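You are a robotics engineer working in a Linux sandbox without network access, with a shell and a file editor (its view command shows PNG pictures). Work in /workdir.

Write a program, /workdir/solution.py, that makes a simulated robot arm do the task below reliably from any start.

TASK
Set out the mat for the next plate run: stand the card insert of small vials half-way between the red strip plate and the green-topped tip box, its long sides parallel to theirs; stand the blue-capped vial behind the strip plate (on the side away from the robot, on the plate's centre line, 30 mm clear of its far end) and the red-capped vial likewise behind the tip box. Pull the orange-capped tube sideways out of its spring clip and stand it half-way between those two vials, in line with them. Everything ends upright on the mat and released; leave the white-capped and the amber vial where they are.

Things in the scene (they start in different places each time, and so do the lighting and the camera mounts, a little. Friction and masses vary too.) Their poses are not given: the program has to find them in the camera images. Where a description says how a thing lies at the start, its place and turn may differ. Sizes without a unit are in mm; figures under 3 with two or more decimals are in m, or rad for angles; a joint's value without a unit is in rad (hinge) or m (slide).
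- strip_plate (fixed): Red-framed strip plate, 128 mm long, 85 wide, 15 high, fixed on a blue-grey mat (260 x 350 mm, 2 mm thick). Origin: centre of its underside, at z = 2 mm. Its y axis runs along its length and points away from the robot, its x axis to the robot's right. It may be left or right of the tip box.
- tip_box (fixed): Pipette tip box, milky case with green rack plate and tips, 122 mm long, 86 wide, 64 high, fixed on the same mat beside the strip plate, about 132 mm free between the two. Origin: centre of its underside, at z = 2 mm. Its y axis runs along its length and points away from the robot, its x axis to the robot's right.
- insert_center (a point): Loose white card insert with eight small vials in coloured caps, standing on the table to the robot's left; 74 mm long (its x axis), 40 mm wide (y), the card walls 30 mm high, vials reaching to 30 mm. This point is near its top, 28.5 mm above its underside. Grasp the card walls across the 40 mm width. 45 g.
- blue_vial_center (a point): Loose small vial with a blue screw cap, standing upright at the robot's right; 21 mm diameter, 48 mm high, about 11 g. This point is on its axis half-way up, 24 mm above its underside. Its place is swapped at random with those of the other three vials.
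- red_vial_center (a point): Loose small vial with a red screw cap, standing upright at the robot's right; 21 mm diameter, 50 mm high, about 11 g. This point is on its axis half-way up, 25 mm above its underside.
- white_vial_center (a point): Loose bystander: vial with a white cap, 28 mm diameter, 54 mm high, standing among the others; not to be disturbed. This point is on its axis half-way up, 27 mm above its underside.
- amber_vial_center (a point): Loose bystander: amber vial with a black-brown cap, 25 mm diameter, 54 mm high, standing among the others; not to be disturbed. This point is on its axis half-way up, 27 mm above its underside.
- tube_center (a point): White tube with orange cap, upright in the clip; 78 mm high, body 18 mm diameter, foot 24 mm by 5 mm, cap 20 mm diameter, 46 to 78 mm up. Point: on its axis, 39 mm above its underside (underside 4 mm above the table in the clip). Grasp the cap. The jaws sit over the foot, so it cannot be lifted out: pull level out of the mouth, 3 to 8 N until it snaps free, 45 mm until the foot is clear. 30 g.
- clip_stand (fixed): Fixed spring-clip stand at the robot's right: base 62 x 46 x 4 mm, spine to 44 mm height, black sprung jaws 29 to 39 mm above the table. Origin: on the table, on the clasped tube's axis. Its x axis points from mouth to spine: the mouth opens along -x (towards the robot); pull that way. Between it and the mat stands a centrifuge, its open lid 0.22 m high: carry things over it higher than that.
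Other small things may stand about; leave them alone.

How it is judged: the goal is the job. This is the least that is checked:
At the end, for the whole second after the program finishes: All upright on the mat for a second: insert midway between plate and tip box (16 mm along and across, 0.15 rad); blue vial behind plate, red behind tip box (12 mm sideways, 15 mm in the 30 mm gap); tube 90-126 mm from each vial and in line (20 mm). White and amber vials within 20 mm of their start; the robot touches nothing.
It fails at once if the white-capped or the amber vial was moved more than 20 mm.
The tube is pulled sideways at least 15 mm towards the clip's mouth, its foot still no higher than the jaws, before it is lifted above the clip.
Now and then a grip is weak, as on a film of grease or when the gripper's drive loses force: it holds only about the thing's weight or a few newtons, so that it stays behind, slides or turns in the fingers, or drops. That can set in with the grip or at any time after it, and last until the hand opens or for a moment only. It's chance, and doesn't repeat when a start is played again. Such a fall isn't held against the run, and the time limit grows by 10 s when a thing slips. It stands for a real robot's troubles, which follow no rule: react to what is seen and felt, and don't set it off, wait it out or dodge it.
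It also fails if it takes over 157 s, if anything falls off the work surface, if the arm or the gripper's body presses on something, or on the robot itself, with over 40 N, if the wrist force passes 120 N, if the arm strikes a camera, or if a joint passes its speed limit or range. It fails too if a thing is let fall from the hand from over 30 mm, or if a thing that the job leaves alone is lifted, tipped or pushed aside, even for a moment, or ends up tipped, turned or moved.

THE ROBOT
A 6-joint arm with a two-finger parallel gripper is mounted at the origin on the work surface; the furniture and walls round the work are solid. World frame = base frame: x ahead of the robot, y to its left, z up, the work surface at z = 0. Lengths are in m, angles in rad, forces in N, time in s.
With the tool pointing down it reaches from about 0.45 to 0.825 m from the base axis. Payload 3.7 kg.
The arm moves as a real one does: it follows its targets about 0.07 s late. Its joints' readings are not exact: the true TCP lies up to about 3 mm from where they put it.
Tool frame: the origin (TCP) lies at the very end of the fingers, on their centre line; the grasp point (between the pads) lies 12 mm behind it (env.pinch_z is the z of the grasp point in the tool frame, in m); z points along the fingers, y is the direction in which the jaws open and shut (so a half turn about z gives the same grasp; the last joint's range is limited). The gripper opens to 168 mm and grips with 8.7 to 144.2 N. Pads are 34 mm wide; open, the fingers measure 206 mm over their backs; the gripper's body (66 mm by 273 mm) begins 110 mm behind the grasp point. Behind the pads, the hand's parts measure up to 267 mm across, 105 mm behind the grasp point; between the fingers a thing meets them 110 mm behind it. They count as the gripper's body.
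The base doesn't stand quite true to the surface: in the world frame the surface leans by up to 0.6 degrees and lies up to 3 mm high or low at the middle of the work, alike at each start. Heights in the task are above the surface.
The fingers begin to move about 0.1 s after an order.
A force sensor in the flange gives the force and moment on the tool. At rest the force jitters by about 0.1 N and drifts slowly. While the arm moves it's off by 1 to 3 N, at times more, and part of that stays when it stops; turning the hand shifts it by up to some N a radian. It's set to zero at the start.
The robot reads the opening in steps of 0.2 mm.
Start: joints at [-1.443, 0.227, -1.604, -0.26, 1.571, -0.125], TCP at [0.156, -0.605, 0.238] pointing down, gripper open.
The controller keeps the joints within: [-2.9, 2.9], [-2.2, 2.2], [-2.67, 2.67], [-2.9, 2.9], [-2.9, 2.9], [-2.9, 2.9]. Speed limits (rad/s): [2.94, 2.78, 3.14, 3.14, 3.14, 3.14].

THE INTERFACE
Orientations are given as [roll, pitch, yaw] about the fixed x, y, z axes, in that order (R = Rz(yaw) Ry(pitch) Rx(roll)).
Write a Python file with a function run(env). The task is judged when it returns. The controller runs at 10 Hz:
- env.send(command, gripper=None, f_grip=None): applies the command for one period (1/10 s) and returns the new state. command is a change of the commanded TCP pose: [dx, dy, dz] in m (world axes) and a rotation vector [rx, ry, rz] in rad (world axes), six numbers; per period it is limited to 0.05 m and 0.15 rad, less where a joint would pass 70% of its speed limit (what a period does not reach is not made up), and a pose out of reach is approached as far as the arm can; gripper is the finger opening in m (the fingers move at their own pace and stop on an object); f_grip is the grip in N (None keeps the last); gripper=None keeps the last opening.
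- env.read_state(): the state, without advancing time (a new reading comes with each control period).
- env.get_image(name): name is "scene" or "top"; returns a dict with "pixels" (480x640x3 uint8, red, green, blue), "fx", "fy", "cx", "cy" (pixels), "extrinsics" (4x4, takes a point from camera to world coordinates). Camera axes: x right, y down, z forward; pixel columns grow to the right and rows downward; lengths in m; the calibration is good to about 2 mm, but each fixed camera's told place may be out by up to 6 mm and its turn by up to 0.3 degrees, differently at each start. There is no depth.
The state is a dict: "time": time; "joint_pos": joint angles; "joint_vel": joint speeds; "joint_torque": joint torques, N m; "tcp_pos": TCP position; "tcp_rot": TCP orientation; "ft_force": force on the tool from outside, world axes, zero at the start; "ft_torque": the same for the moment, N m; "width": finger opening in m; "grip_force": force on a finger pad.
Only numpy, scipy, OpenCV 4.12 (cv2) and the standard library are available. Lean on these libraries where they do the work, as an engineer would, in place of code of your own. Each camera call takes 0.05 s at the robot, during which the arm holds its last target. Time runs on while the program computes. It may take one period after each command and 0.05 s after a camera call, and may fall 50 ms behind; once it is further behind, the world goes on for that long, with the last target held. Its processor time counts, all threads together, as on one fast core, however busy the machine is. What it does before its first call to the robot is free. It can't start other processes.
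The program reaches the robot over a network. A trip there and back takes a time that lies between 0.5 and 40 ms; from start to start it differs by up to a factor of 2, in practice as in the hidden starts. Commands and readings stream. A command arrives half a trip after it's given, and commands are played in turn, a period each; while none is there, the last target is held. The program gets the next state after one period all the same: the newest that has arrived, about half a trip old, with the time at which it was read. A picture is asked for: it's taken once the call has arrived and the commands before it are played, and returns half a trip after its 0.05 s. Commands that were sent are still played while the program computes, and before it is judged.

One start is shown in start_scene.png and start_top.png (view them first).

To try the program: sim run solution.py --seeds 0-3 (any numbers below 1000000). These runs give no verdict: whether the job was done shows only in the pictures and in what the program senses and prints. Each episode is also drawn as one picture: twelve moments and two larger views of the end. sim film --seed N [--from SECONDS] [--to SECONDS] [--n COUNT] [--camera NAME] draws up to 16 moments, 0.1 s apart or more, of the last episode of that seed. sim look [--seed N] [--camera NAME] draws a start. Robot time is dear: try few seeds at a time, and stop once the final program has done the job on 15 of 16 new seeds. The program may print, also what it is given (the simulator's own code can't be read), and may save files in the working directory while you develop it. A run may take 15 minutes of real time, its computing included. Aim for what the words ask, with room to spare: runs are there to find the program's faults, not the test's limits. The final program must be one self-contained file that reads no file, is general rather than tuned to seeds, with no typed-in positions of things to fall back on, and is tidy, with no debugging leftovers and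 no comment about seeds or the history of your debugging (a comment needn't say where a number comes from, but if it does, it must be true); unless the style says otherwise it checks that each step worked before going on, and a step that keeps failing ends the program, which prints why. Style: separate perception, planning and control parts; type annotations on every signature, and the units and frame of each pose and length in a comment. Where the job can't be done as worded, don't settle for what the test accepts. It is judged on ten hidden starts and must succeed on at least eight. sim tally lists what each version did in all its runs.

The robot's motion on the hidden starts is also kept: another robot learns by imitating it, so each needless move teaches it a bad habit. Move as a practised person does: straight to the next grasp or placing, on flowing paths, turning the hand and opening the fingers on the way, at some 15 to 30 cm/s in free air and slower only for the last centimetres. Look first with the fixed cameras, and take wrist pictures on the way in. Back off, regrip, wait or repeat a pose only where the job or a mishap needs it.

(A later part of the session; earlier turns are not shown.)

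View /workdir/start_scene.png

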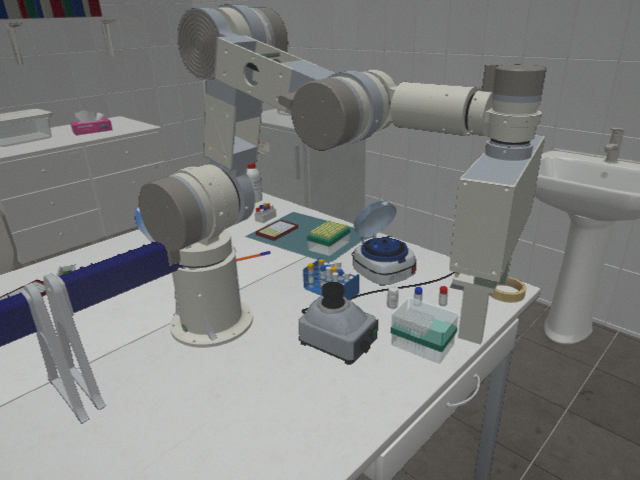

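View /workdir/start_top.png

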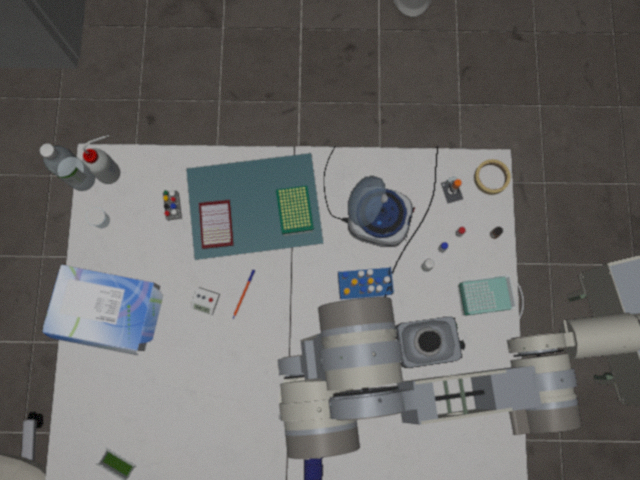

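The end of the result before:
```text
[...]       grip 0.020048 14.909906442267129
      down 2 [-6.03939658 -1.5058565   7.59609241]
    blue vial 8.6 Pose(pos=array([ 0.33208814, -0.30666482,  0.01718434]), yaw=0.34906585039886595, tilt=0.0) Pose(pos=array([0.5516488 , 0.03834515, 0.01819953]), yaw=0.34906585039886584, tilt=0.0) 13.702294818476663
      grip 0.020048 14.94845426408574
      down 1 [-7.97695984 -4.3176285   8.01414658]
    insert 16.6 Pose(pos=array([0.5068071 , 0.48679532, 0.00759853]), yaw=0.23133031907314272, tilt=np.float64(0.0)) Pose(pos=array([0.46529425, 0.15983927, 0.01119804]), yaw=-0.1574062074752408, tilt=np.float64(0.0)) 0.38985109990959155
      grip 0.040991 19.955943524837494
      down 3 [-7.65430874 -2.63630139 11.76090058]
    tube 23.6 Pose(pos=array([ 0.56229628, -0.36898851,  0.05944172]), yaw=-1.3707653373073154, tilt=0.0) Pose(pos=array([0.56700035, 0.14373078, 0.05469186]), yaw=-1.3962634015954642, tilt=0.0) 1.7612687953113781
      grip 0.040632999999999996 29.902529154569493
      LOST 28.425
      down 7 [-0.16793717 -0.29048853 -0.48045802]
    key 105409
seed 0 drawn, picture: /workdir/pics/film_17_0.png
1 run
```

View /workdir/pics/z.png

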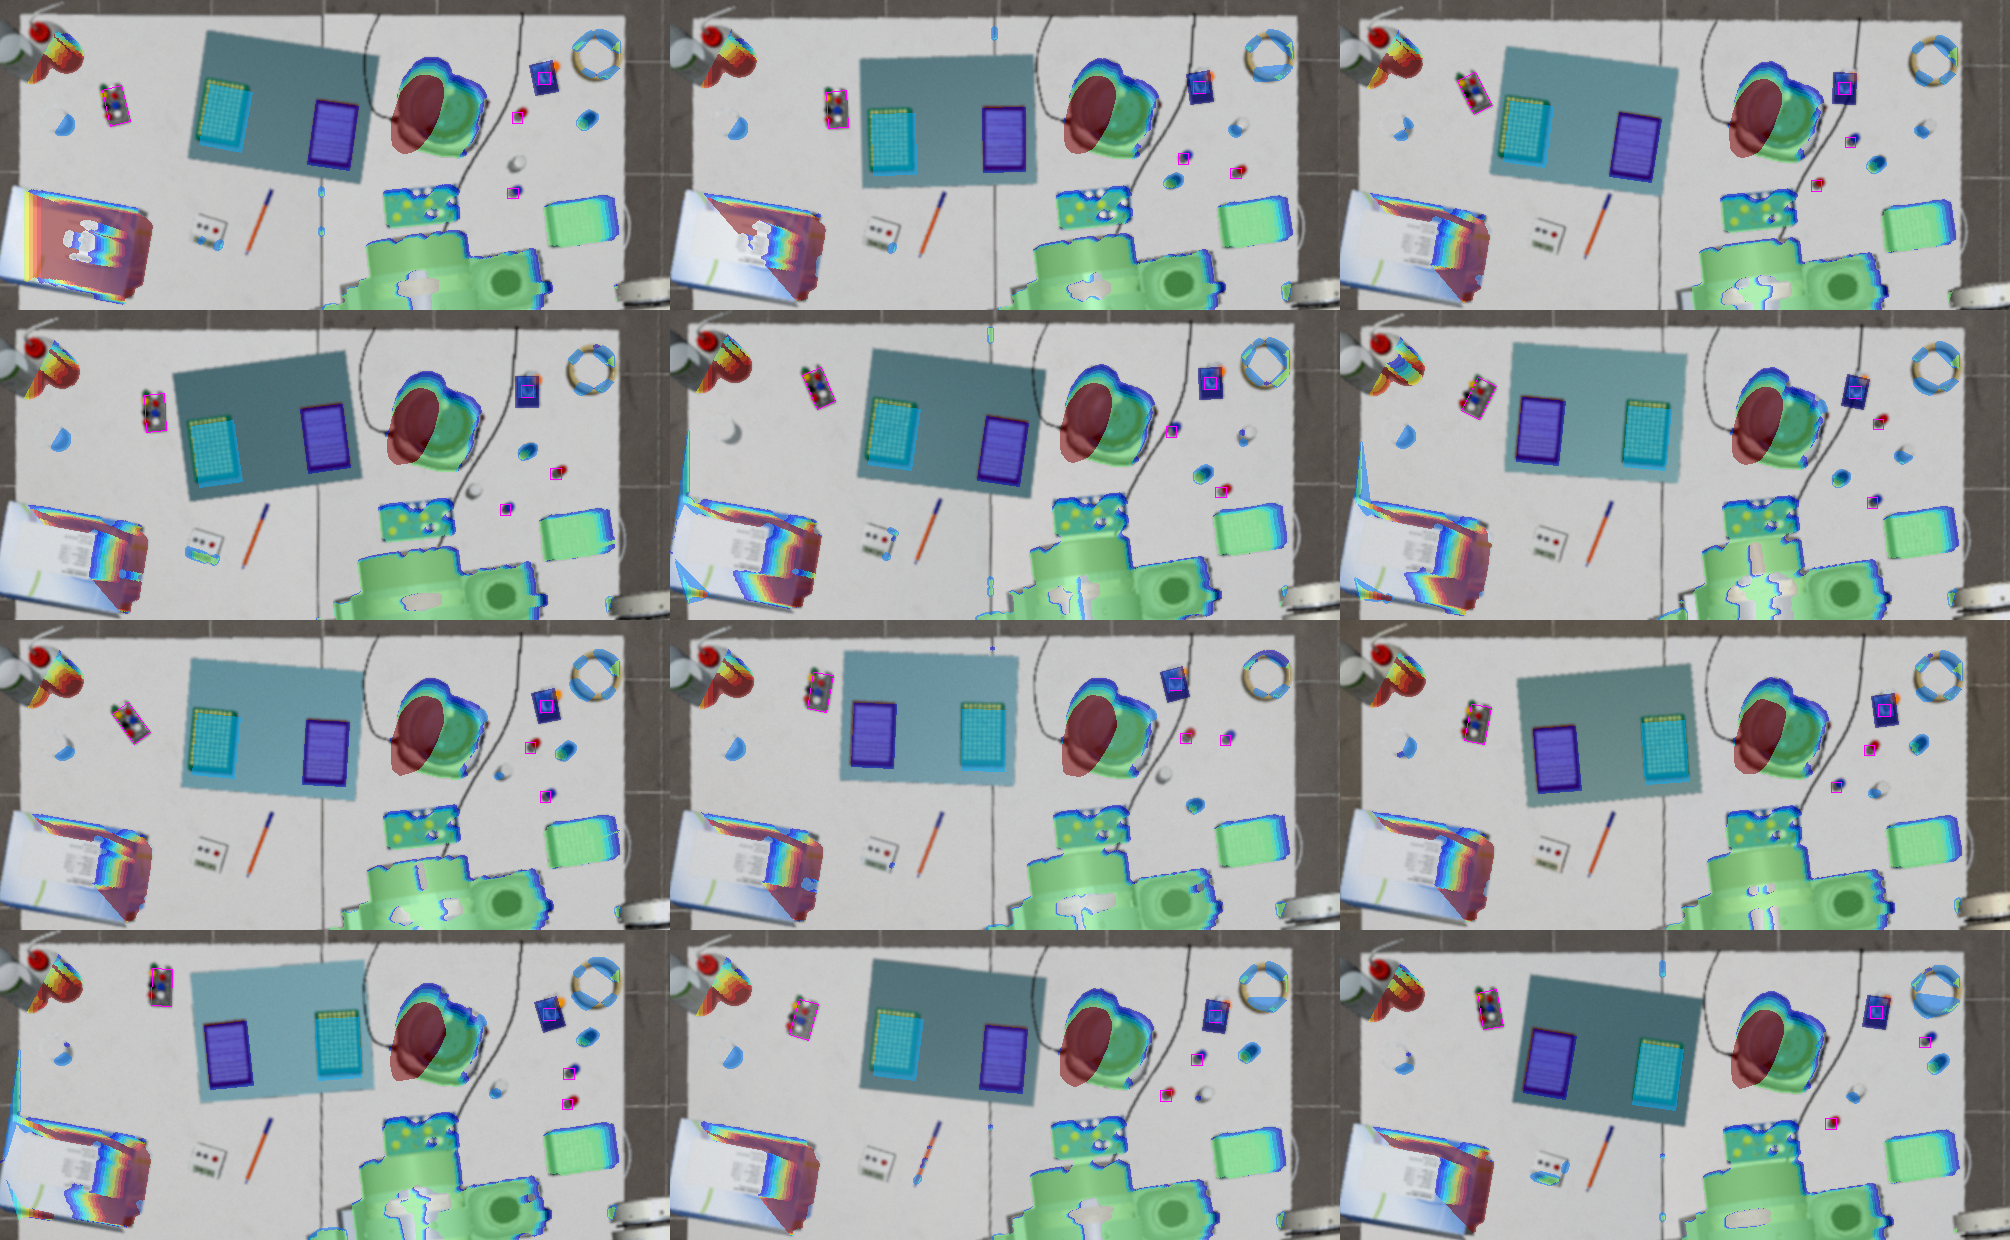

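```bash
cd /workdir; cat > lg.py <<'E'
import sys,pickle,numpy as np
log,ims=pickle.load(open('data/r%s.pkl'%sys.argv[1],'rb'))
for c,g,f,s in log:
    if float(sys.argv[2])<=s['time']<=float(sys.argv[3]): print('%.2f'%s['time'],(c[:3]*1e3).round(1),(s['tcp_pos']*1e3).round(1),s['ft_force'].round(1),'g',g and round(g,3),'w %.1f'%(s['width']*1e3),'gf %.1f'%s['grip_force'])
E
python3 lg.py 105409 22.3 29; python3 lg.py 105409 7 9
```

View /workdir/pics/film_17_0.png

```text
22.32 [ 0.   0.  -6.9] [462.7 158.1  38.4] [-5.4 -1.7  0.6] g 0.0 w 41.0 gf 20.0
22.42 [ 0.   0.  -6.9] [463.3 158.5  32.7] [-5.7 -2.   0.3] g 0.0 w 41.0 gf 20.0
22.52 [ 0.   0.  -6.8] [462.4 158.6  24.7] [-5.7 -1.4 -0. ] g 0.0 w 41.0 gf 20.0
22.62 [ 0.   0.  -3.6] [460.9 158.6  17. ] [-6.5 -2.3 -1.2] g 0.0 w 41.0 gf 20.0
22.72 [ 0.   0.  -1.7] [460.2 158.6  13.1] [-5.8 -2.4 -1.3] g 0.0 w 41.0 gf 20.0
22.82 [ 0.   0.  -1.2] [461.2 158.8  12.9] [-5.3 -1.6 -0.5] g 0.0 w 41.0 gf 20.0
22.92 [ 0.   0.  -0.6] [461.8 159.   12.8] [-5.6 -2.   0.1] g 0.0 w 41.0 gf 20.0
23.02 [ 0.   0.  -0.6] [461.7 159.   12.1] [-5.9 -2.1  0.1] g 0.0 w 41.0 gf 20.0
23.12 [ 0.   0.  -0.6] [462.  159.   11.7] [-7.7 -2.6 11.8] g 0.0 w 41.0 gf 20.0
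23.22 [0. 0. 0.] [462.5 159.1  11.7] [-8.7 -2.3 17.5] g 0.052 w 41.0 gf 20.0
23.37 [0. 0. 0.] [461.7 159.   10.9] [-5.7 -2.   0.3] g 0.052 w 51.0 gf 0.0
23.47 [0. 0. 0.] [461.5 159.   10.6] [-5.9 -2.3  0.1] g 0.052 w 51.9 gf 0.0
23.57 [0. 0. 0.] [461.4 158.9  10.5] [-5.5 -2.2  0.1] g 0.052 w 51.9 gf 0.0
23.67 [0.  0.  3.9] [460.1 158.7  10.2] [-6.4 -2.2 -1.3] g 0.036 w 51.9 gf 0.0
23.77 [ 0.   0.  11.6] [457.6 158.3  13.6] [-6.4 -1.6 -2.7] g 0.036 w 42.4 gf 0.0
23.87 [ 0.   0.  19.3] [456.6 158.1  26.3] [-6.4 -2.1 -3.4] g 0.036 w 41.0 gf 20.0
23.97 [ 0.  -0.2 26.8] [457.2 158.2  48.4] [-5.5 -2.6 -3.3] g 0.036 w 41.0 gf 20.0
24.07 [ 0.6 -3.  29.2] [458.8 158.1  78.1] [-6.5 -0.6 -2.1] g 0.036 w 41.0 gf 19.9
24.17 [ 1.4 -7.8 28.1] [461.1 154.8 109.8] [-5.9 -0.7  0.4] g 0.036 w 41.0 gf 19.9
24.27 [  2.4 -13.   25.7] [463.4 145.8 138.5] [-5.1 -0.8  0.6] g 0.036 w 41.0 gf 19.9
24.37 [  3.3 -17.7  22. ] [466.2 131.4 163.2] [-6.3 -0.5  0.7] g 0.036 w 41.0 gf 19.9
24.47 [  3.9 -21.2  17.9] [469.8 112.3 183.9] [-6.1 -1.2  1.1] g 0.036 w 41.0 gf 19.9
24.57 [  4.3 -23.5  13.8] [473.9  90.1 200.4] [-4.7 -0.7  1.4] g 0.036 w 41.0 gf 19.9
24.67 [  4.6 -24.6  10.5] [478.3  65.9 212.8] [-5.9 -0.3  0.3] g 0.036 w 41.0 gf 19.9
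24.77 [  4.7 -25.2   7.8] [482.8  40.9 222. ] [-5.6 -1.3 -0.1] g 0.036 w 41.0 gf 19.9
24.87 [  4.7 -25.3   5.6] [487.4  15.6 229.3] [-5.  -0.4 -0.3] g 0.036 w 41.0 gf 19.9
24.97 [  4.7 -25.3   3.9] [492.2  -9.8 234.6] [-5.  -0.3  0.1] g 0.036 w 41.0 gf 19.9
25.07 [  4.7 -25.2   2.6] [496.8 -35.1 237.9] [-3.5 -0.1 -0.5] g 0.036 w 41.0 gf 19.9
25.17 [  4.6 -25.1   1.4] [501.4 -60.2 239.9] [-3.9 -0.6 -0.1] g 0.036 w 41.0 gf 19.9
25.27 [  4.6 -25.1   0.5] [506.  -85.3 240.9] [-3.4 -1.2 -0.2] g 0.036 w 41.0 gf 19.9
25.37 [  4.6 -25.    0. ] [ 510.2 -110.1  240.8] [-3.6 -0.1  0.3] g 0.036 w 41.0 gf 19.9
25.47 [  4.6 -25.1   0. ] [ 514.8 -135.   240.6] [-2.6  0.6 -0.5] g 0.036 w 41.0 gf 19.9
25.57 [  4.7 -25.2   0. ] [ 519.5 -160.   240.6] [-1.9 -0.  -1.3] g 0.036 w 41.0 gf 19.9
25.67 [  4.7 -25.3   0. ] [ 524.3 -185.2  240.7] [-3.2  0.6 -0.2] g 0.036 w 41.0 gf 19.9
25.77 [  4.7 -25.6   0. ] [ 529.4 -210.7  241. ] [-1.8  1.   0.7] g 0.036 w 41.0 gf 19.9
25.87 [  4.8 -25.9  -0.1] [ 534.2 -236.3  241. ] [-1.2  0.4 -0.5] g 0.036 w 41.0 gf 19.9
25.97 [  4.8 -26.   -2.9] [ 539.3 -262.4  240.5] [-1.5  0.5  1.3] g 0.036 w 41.0 gf 19.9
26.07 [  4.6 -24.9  -9.2] [ 544.1 -288.2  236.2] [-1.2 -0.3  2.2] g 0.036 w 41.0 gf 19.9
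26.17 [  4.  -21.6 -16.4] [ 548.8 -312.5  225. ] [-0.3 -0.5  1. ] g 0.036 w 41.0 gf 19.9
26.27 [  3.1 -16.6 -22.3] [ 552.3 -332.8  206.3] [-0.3 -0.8  0.9] g 0.036 w 41.0 gf 19.9
26.37 [  2.1 -11.5 -25.9] [ 555.2 -348.1  182.7] [ 0.1 -2.2  1. ] g 0.036 w 41.0 gf 19.9
26.47 [  1.3  -7.2 -27.5] [ 557.2 -358.2  156.3] [ 0.7 -0.9  0.6] g 0.036 w 41.0 gf 19.9
26.57 [  0.7  -3.5 -22.8] [ 557.7 -363.5  128.9] [ 0.2 -1.1 -1.8] g 0.036 w 41.0 gf 20.0
26.67 [  0.3  -1.5 -15.5] [ 557.5 -365.5  106.5] [ 0.1  0.7 -2.2] g 0.036 w 41.0 gf 19.9
26.77 [  0.1  -0.7 -11.7] [ 559.6 -367.9   94.6] [-4.8  2.8 34.9] g 0.036 w 41.0 gf 20.0
26.87 [  0.1  -0.4 -11.8] [ 563.1 -371.3   89.4] [-5.6  2.8 39.8] g 0.036 w 41.0 gf 20.0
26.97 [  0.   -0.1 -10.7] [ 563.7 -372.2   79.6] [-5.   1.6 39.5] g 0.036 w 41.0 gf 20.0
27.07 [ 0.   0.  -3.9] [ 562.8 -371.6   69.1] [-3.8  1.3 36.3] g 0.036 w 40.8 gf 19.9
27.17 [0. 0. 0.] [ 563.7 -372.8   67.4] [-5.5  2.1 51.6] g 0.0 w 40.6 gf 29.9
27.32 [0. 0. 0.] [ 563.6 -372.7   67.6] [-4.4  2.5 41.4] g 0.0 w 40.6 gf 29.9
27.43 [-3.4 -0.7  0.1] [ 562.8 -372.6   67.5] [-3.4  3.2 45.3] g 0.0 w 40.6 gf 29.9
27.52 [-5.6 -1.1  0.1] [ 559.3 -372.7   67.3] [ 1.2  4.1 41.6] g 0.0 w 40.6 gf 29.9
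27.62 [-5.6 -1.1  0.1] [ 554.3 -373.1   67.6] [ 5.1  2.3 37.5] g 0.0 w 40.6 gf 29.9
27.73 [-5.6 -1.1  0.1] [ 548.6 -374.5   68. ] [ 3.2  1.6 38. ] g 0.0 w 40.6 gf 29.9
27.82 [-5.6 -1.1  0.1] [ 542.7 -376.    68.1] [ 1.5  0.6 37.8] g 0.0 w 40.6 gf 29.9
27.93 [-5.6 -1.1  0.1] [ 536.2 -377.6   67.7] [-1.6 -0.9 35.8] g 0.0 w 40.6 gf 29.9
28.02 [-5.6 -1.1  0.1] [ 529.3 -378.9   66.8] [-3.7 -1.1 31.2] g 0.0 w 40.6 gf 29.9
28.12 [-5.6 -1.1  0.1] [ 521.3 -377.9   63.6] [0.7 1.  0.6] g 0.0 w 40.6 gf 30.0
28.23 [-5.6 -1.1  0.1] [ 513.9 -377.    60.3] [-0.1  0.5 -1.3] g 0.0 w 40.6 gf 30.0
28.32 [-3.4 -0.7  0.1] [ 508.9 -378.6   60.7] [ 0.   0.1 -0.3] g 0.0 w 40.6 gf 30.0
28.43 [0.  0.  3.8] [ 506.5 -379.8   62.3] [-0.2 -0.4 -0.7] g 0.0 w 40.6 gf 30.0
28.52 [ 0.   0.  -0.6] [ 506.5 -380.    65.1] [0.3 0.1 0.2] g 0.0 w 40.6 gf 30.0
28.62 [ 0.   0.  -0.6] [ 506.6 -380.2   65.2] [ 0.4  0.2 -0.9] g 0.0 w 40.6 gf 30.0
28.73 [ 0.   0.  -0.6] [ 506.6 -380.1   64.2] [ 0.3  0.3 -0.4] g 0.0 w 40.6 gf 30.0
28.82 [ 0.   0.  -0.6] [ 506.7 -380.    63.3] [-0.1  0.3 -0.7] g 0.0 w 40.6 gf 30.0
28.93 [ 0.   0.  -0.6] [ 507.  -380.1   62.8] [ 0.2  0.2 -0.2] g 0.0 w 40.6 gf 30.0
7.02 [  0.3   1.9 -26. ] [579.5 247.7 101.6] [-5.2 -0.6 -0.5] g 0.0 w 20.0 gf 14.9
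7.12 [  0.    0.  -18.4] [578.6 248.2  75.9] [-5.3 -1.3 -1.8] g 0.0 w 20.0 gf 14.9
7.22 [  0.    0.  -10.7] [577.8 248.   58.6] [-5.6 -1.  -2.5] g 0.0 w 20.0 gf 14.9
7.32 [ 0.   0.  -6.9] [578.4 248.2  49.9] [-5.1 -1.6 -1. ] g 0.0 w 20.0 gf 14.9
7.42 [ 0.   0.  -6.9] [579.8 248.5  45.2] [-5.5 -1.4  0.6] g 0.0 w 20.0 gf 14.9
7.52 [ 0.   0.  -6.9] [580.2 248.5  38.9] [-4.7 -1.2  0.6] g 0.0 w 20.0 gf 14.9
7.62 [ 0.   0.  -6.8] [579.5 248.2  30.8] [-5.  -1.3 -0.1] g 0.0 w 20.0 gf 14.9
7.72 [ 0.   0.  -3.7] [578.5 247.8  23.1] [-5.  -1.1 -1.3] g 0.0 w 20.0 gf 14.9
7.82 [ 0.   0.  -1.7] [578.1 247.7  19.3] [-5.1 -1.2 -0.9] g 0.0 w 20.0 gf 14.9
7.92 [ 0.   0.  -1.2] [578.8 247.9  18.9] [-5.  -0.8  0.2] g 0.0 w 20.0 gf 14.9
8.02 [ 0.   0.  -0.6] [579.3 248.   18.7] [-5.  -1.6  0.3] g 0.0 w 20.0 gf 14.9
8.12 [ 0.   0.  -0.6] [579.6 248.1  18.4] [-6.  -1.5  7.6] g 0.0 w 20.0 gf 15.0
8.22 [0. 0. 0.] [579.9 248.2  18.4] [-6.7 -1.8 11.3] g 0.033 w 20.0 gf 15.0
8.37 [0. 0. 0.] [579.3 248.   17.5] [-5.1 -1.7  0.2] g 0.033 w 31.7 gf 0.0
8.47 [0. 0. 0.] [579.  247.9  17.2] [-5.3 -1.5  0.3] g 0.033 w 32.8 gf 0.0
8.57 [0. 0. 0.] [578.9 247.9  17.1] [-5.  -1.4  0.3] g 0.033 w 32.9 gf 0.0
8.67 [0. 0. 4.] [578.  247.6  16.8] [-5.2 -1.7 -1.1] g 0.037 w 32.9 gf 0.0
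8.77 [ 0.  0. 12.] [575.9 247.   20.4] [-4.8 -1.6 -3.7] g 0.037 w 36.3 gf 0.0
8.87 [ 0.  0. 20.] [575.5 246.9  34.4] [-5.8 -1.4 -3.5] g 0.037 w 36.9 gf 0.0
8.97 [-0.3 -0.6 27.7] [576.1 247.   57.8] [-5.4 -2.3 -1.6] g 0.037 w 37.1 gf 0.0
```

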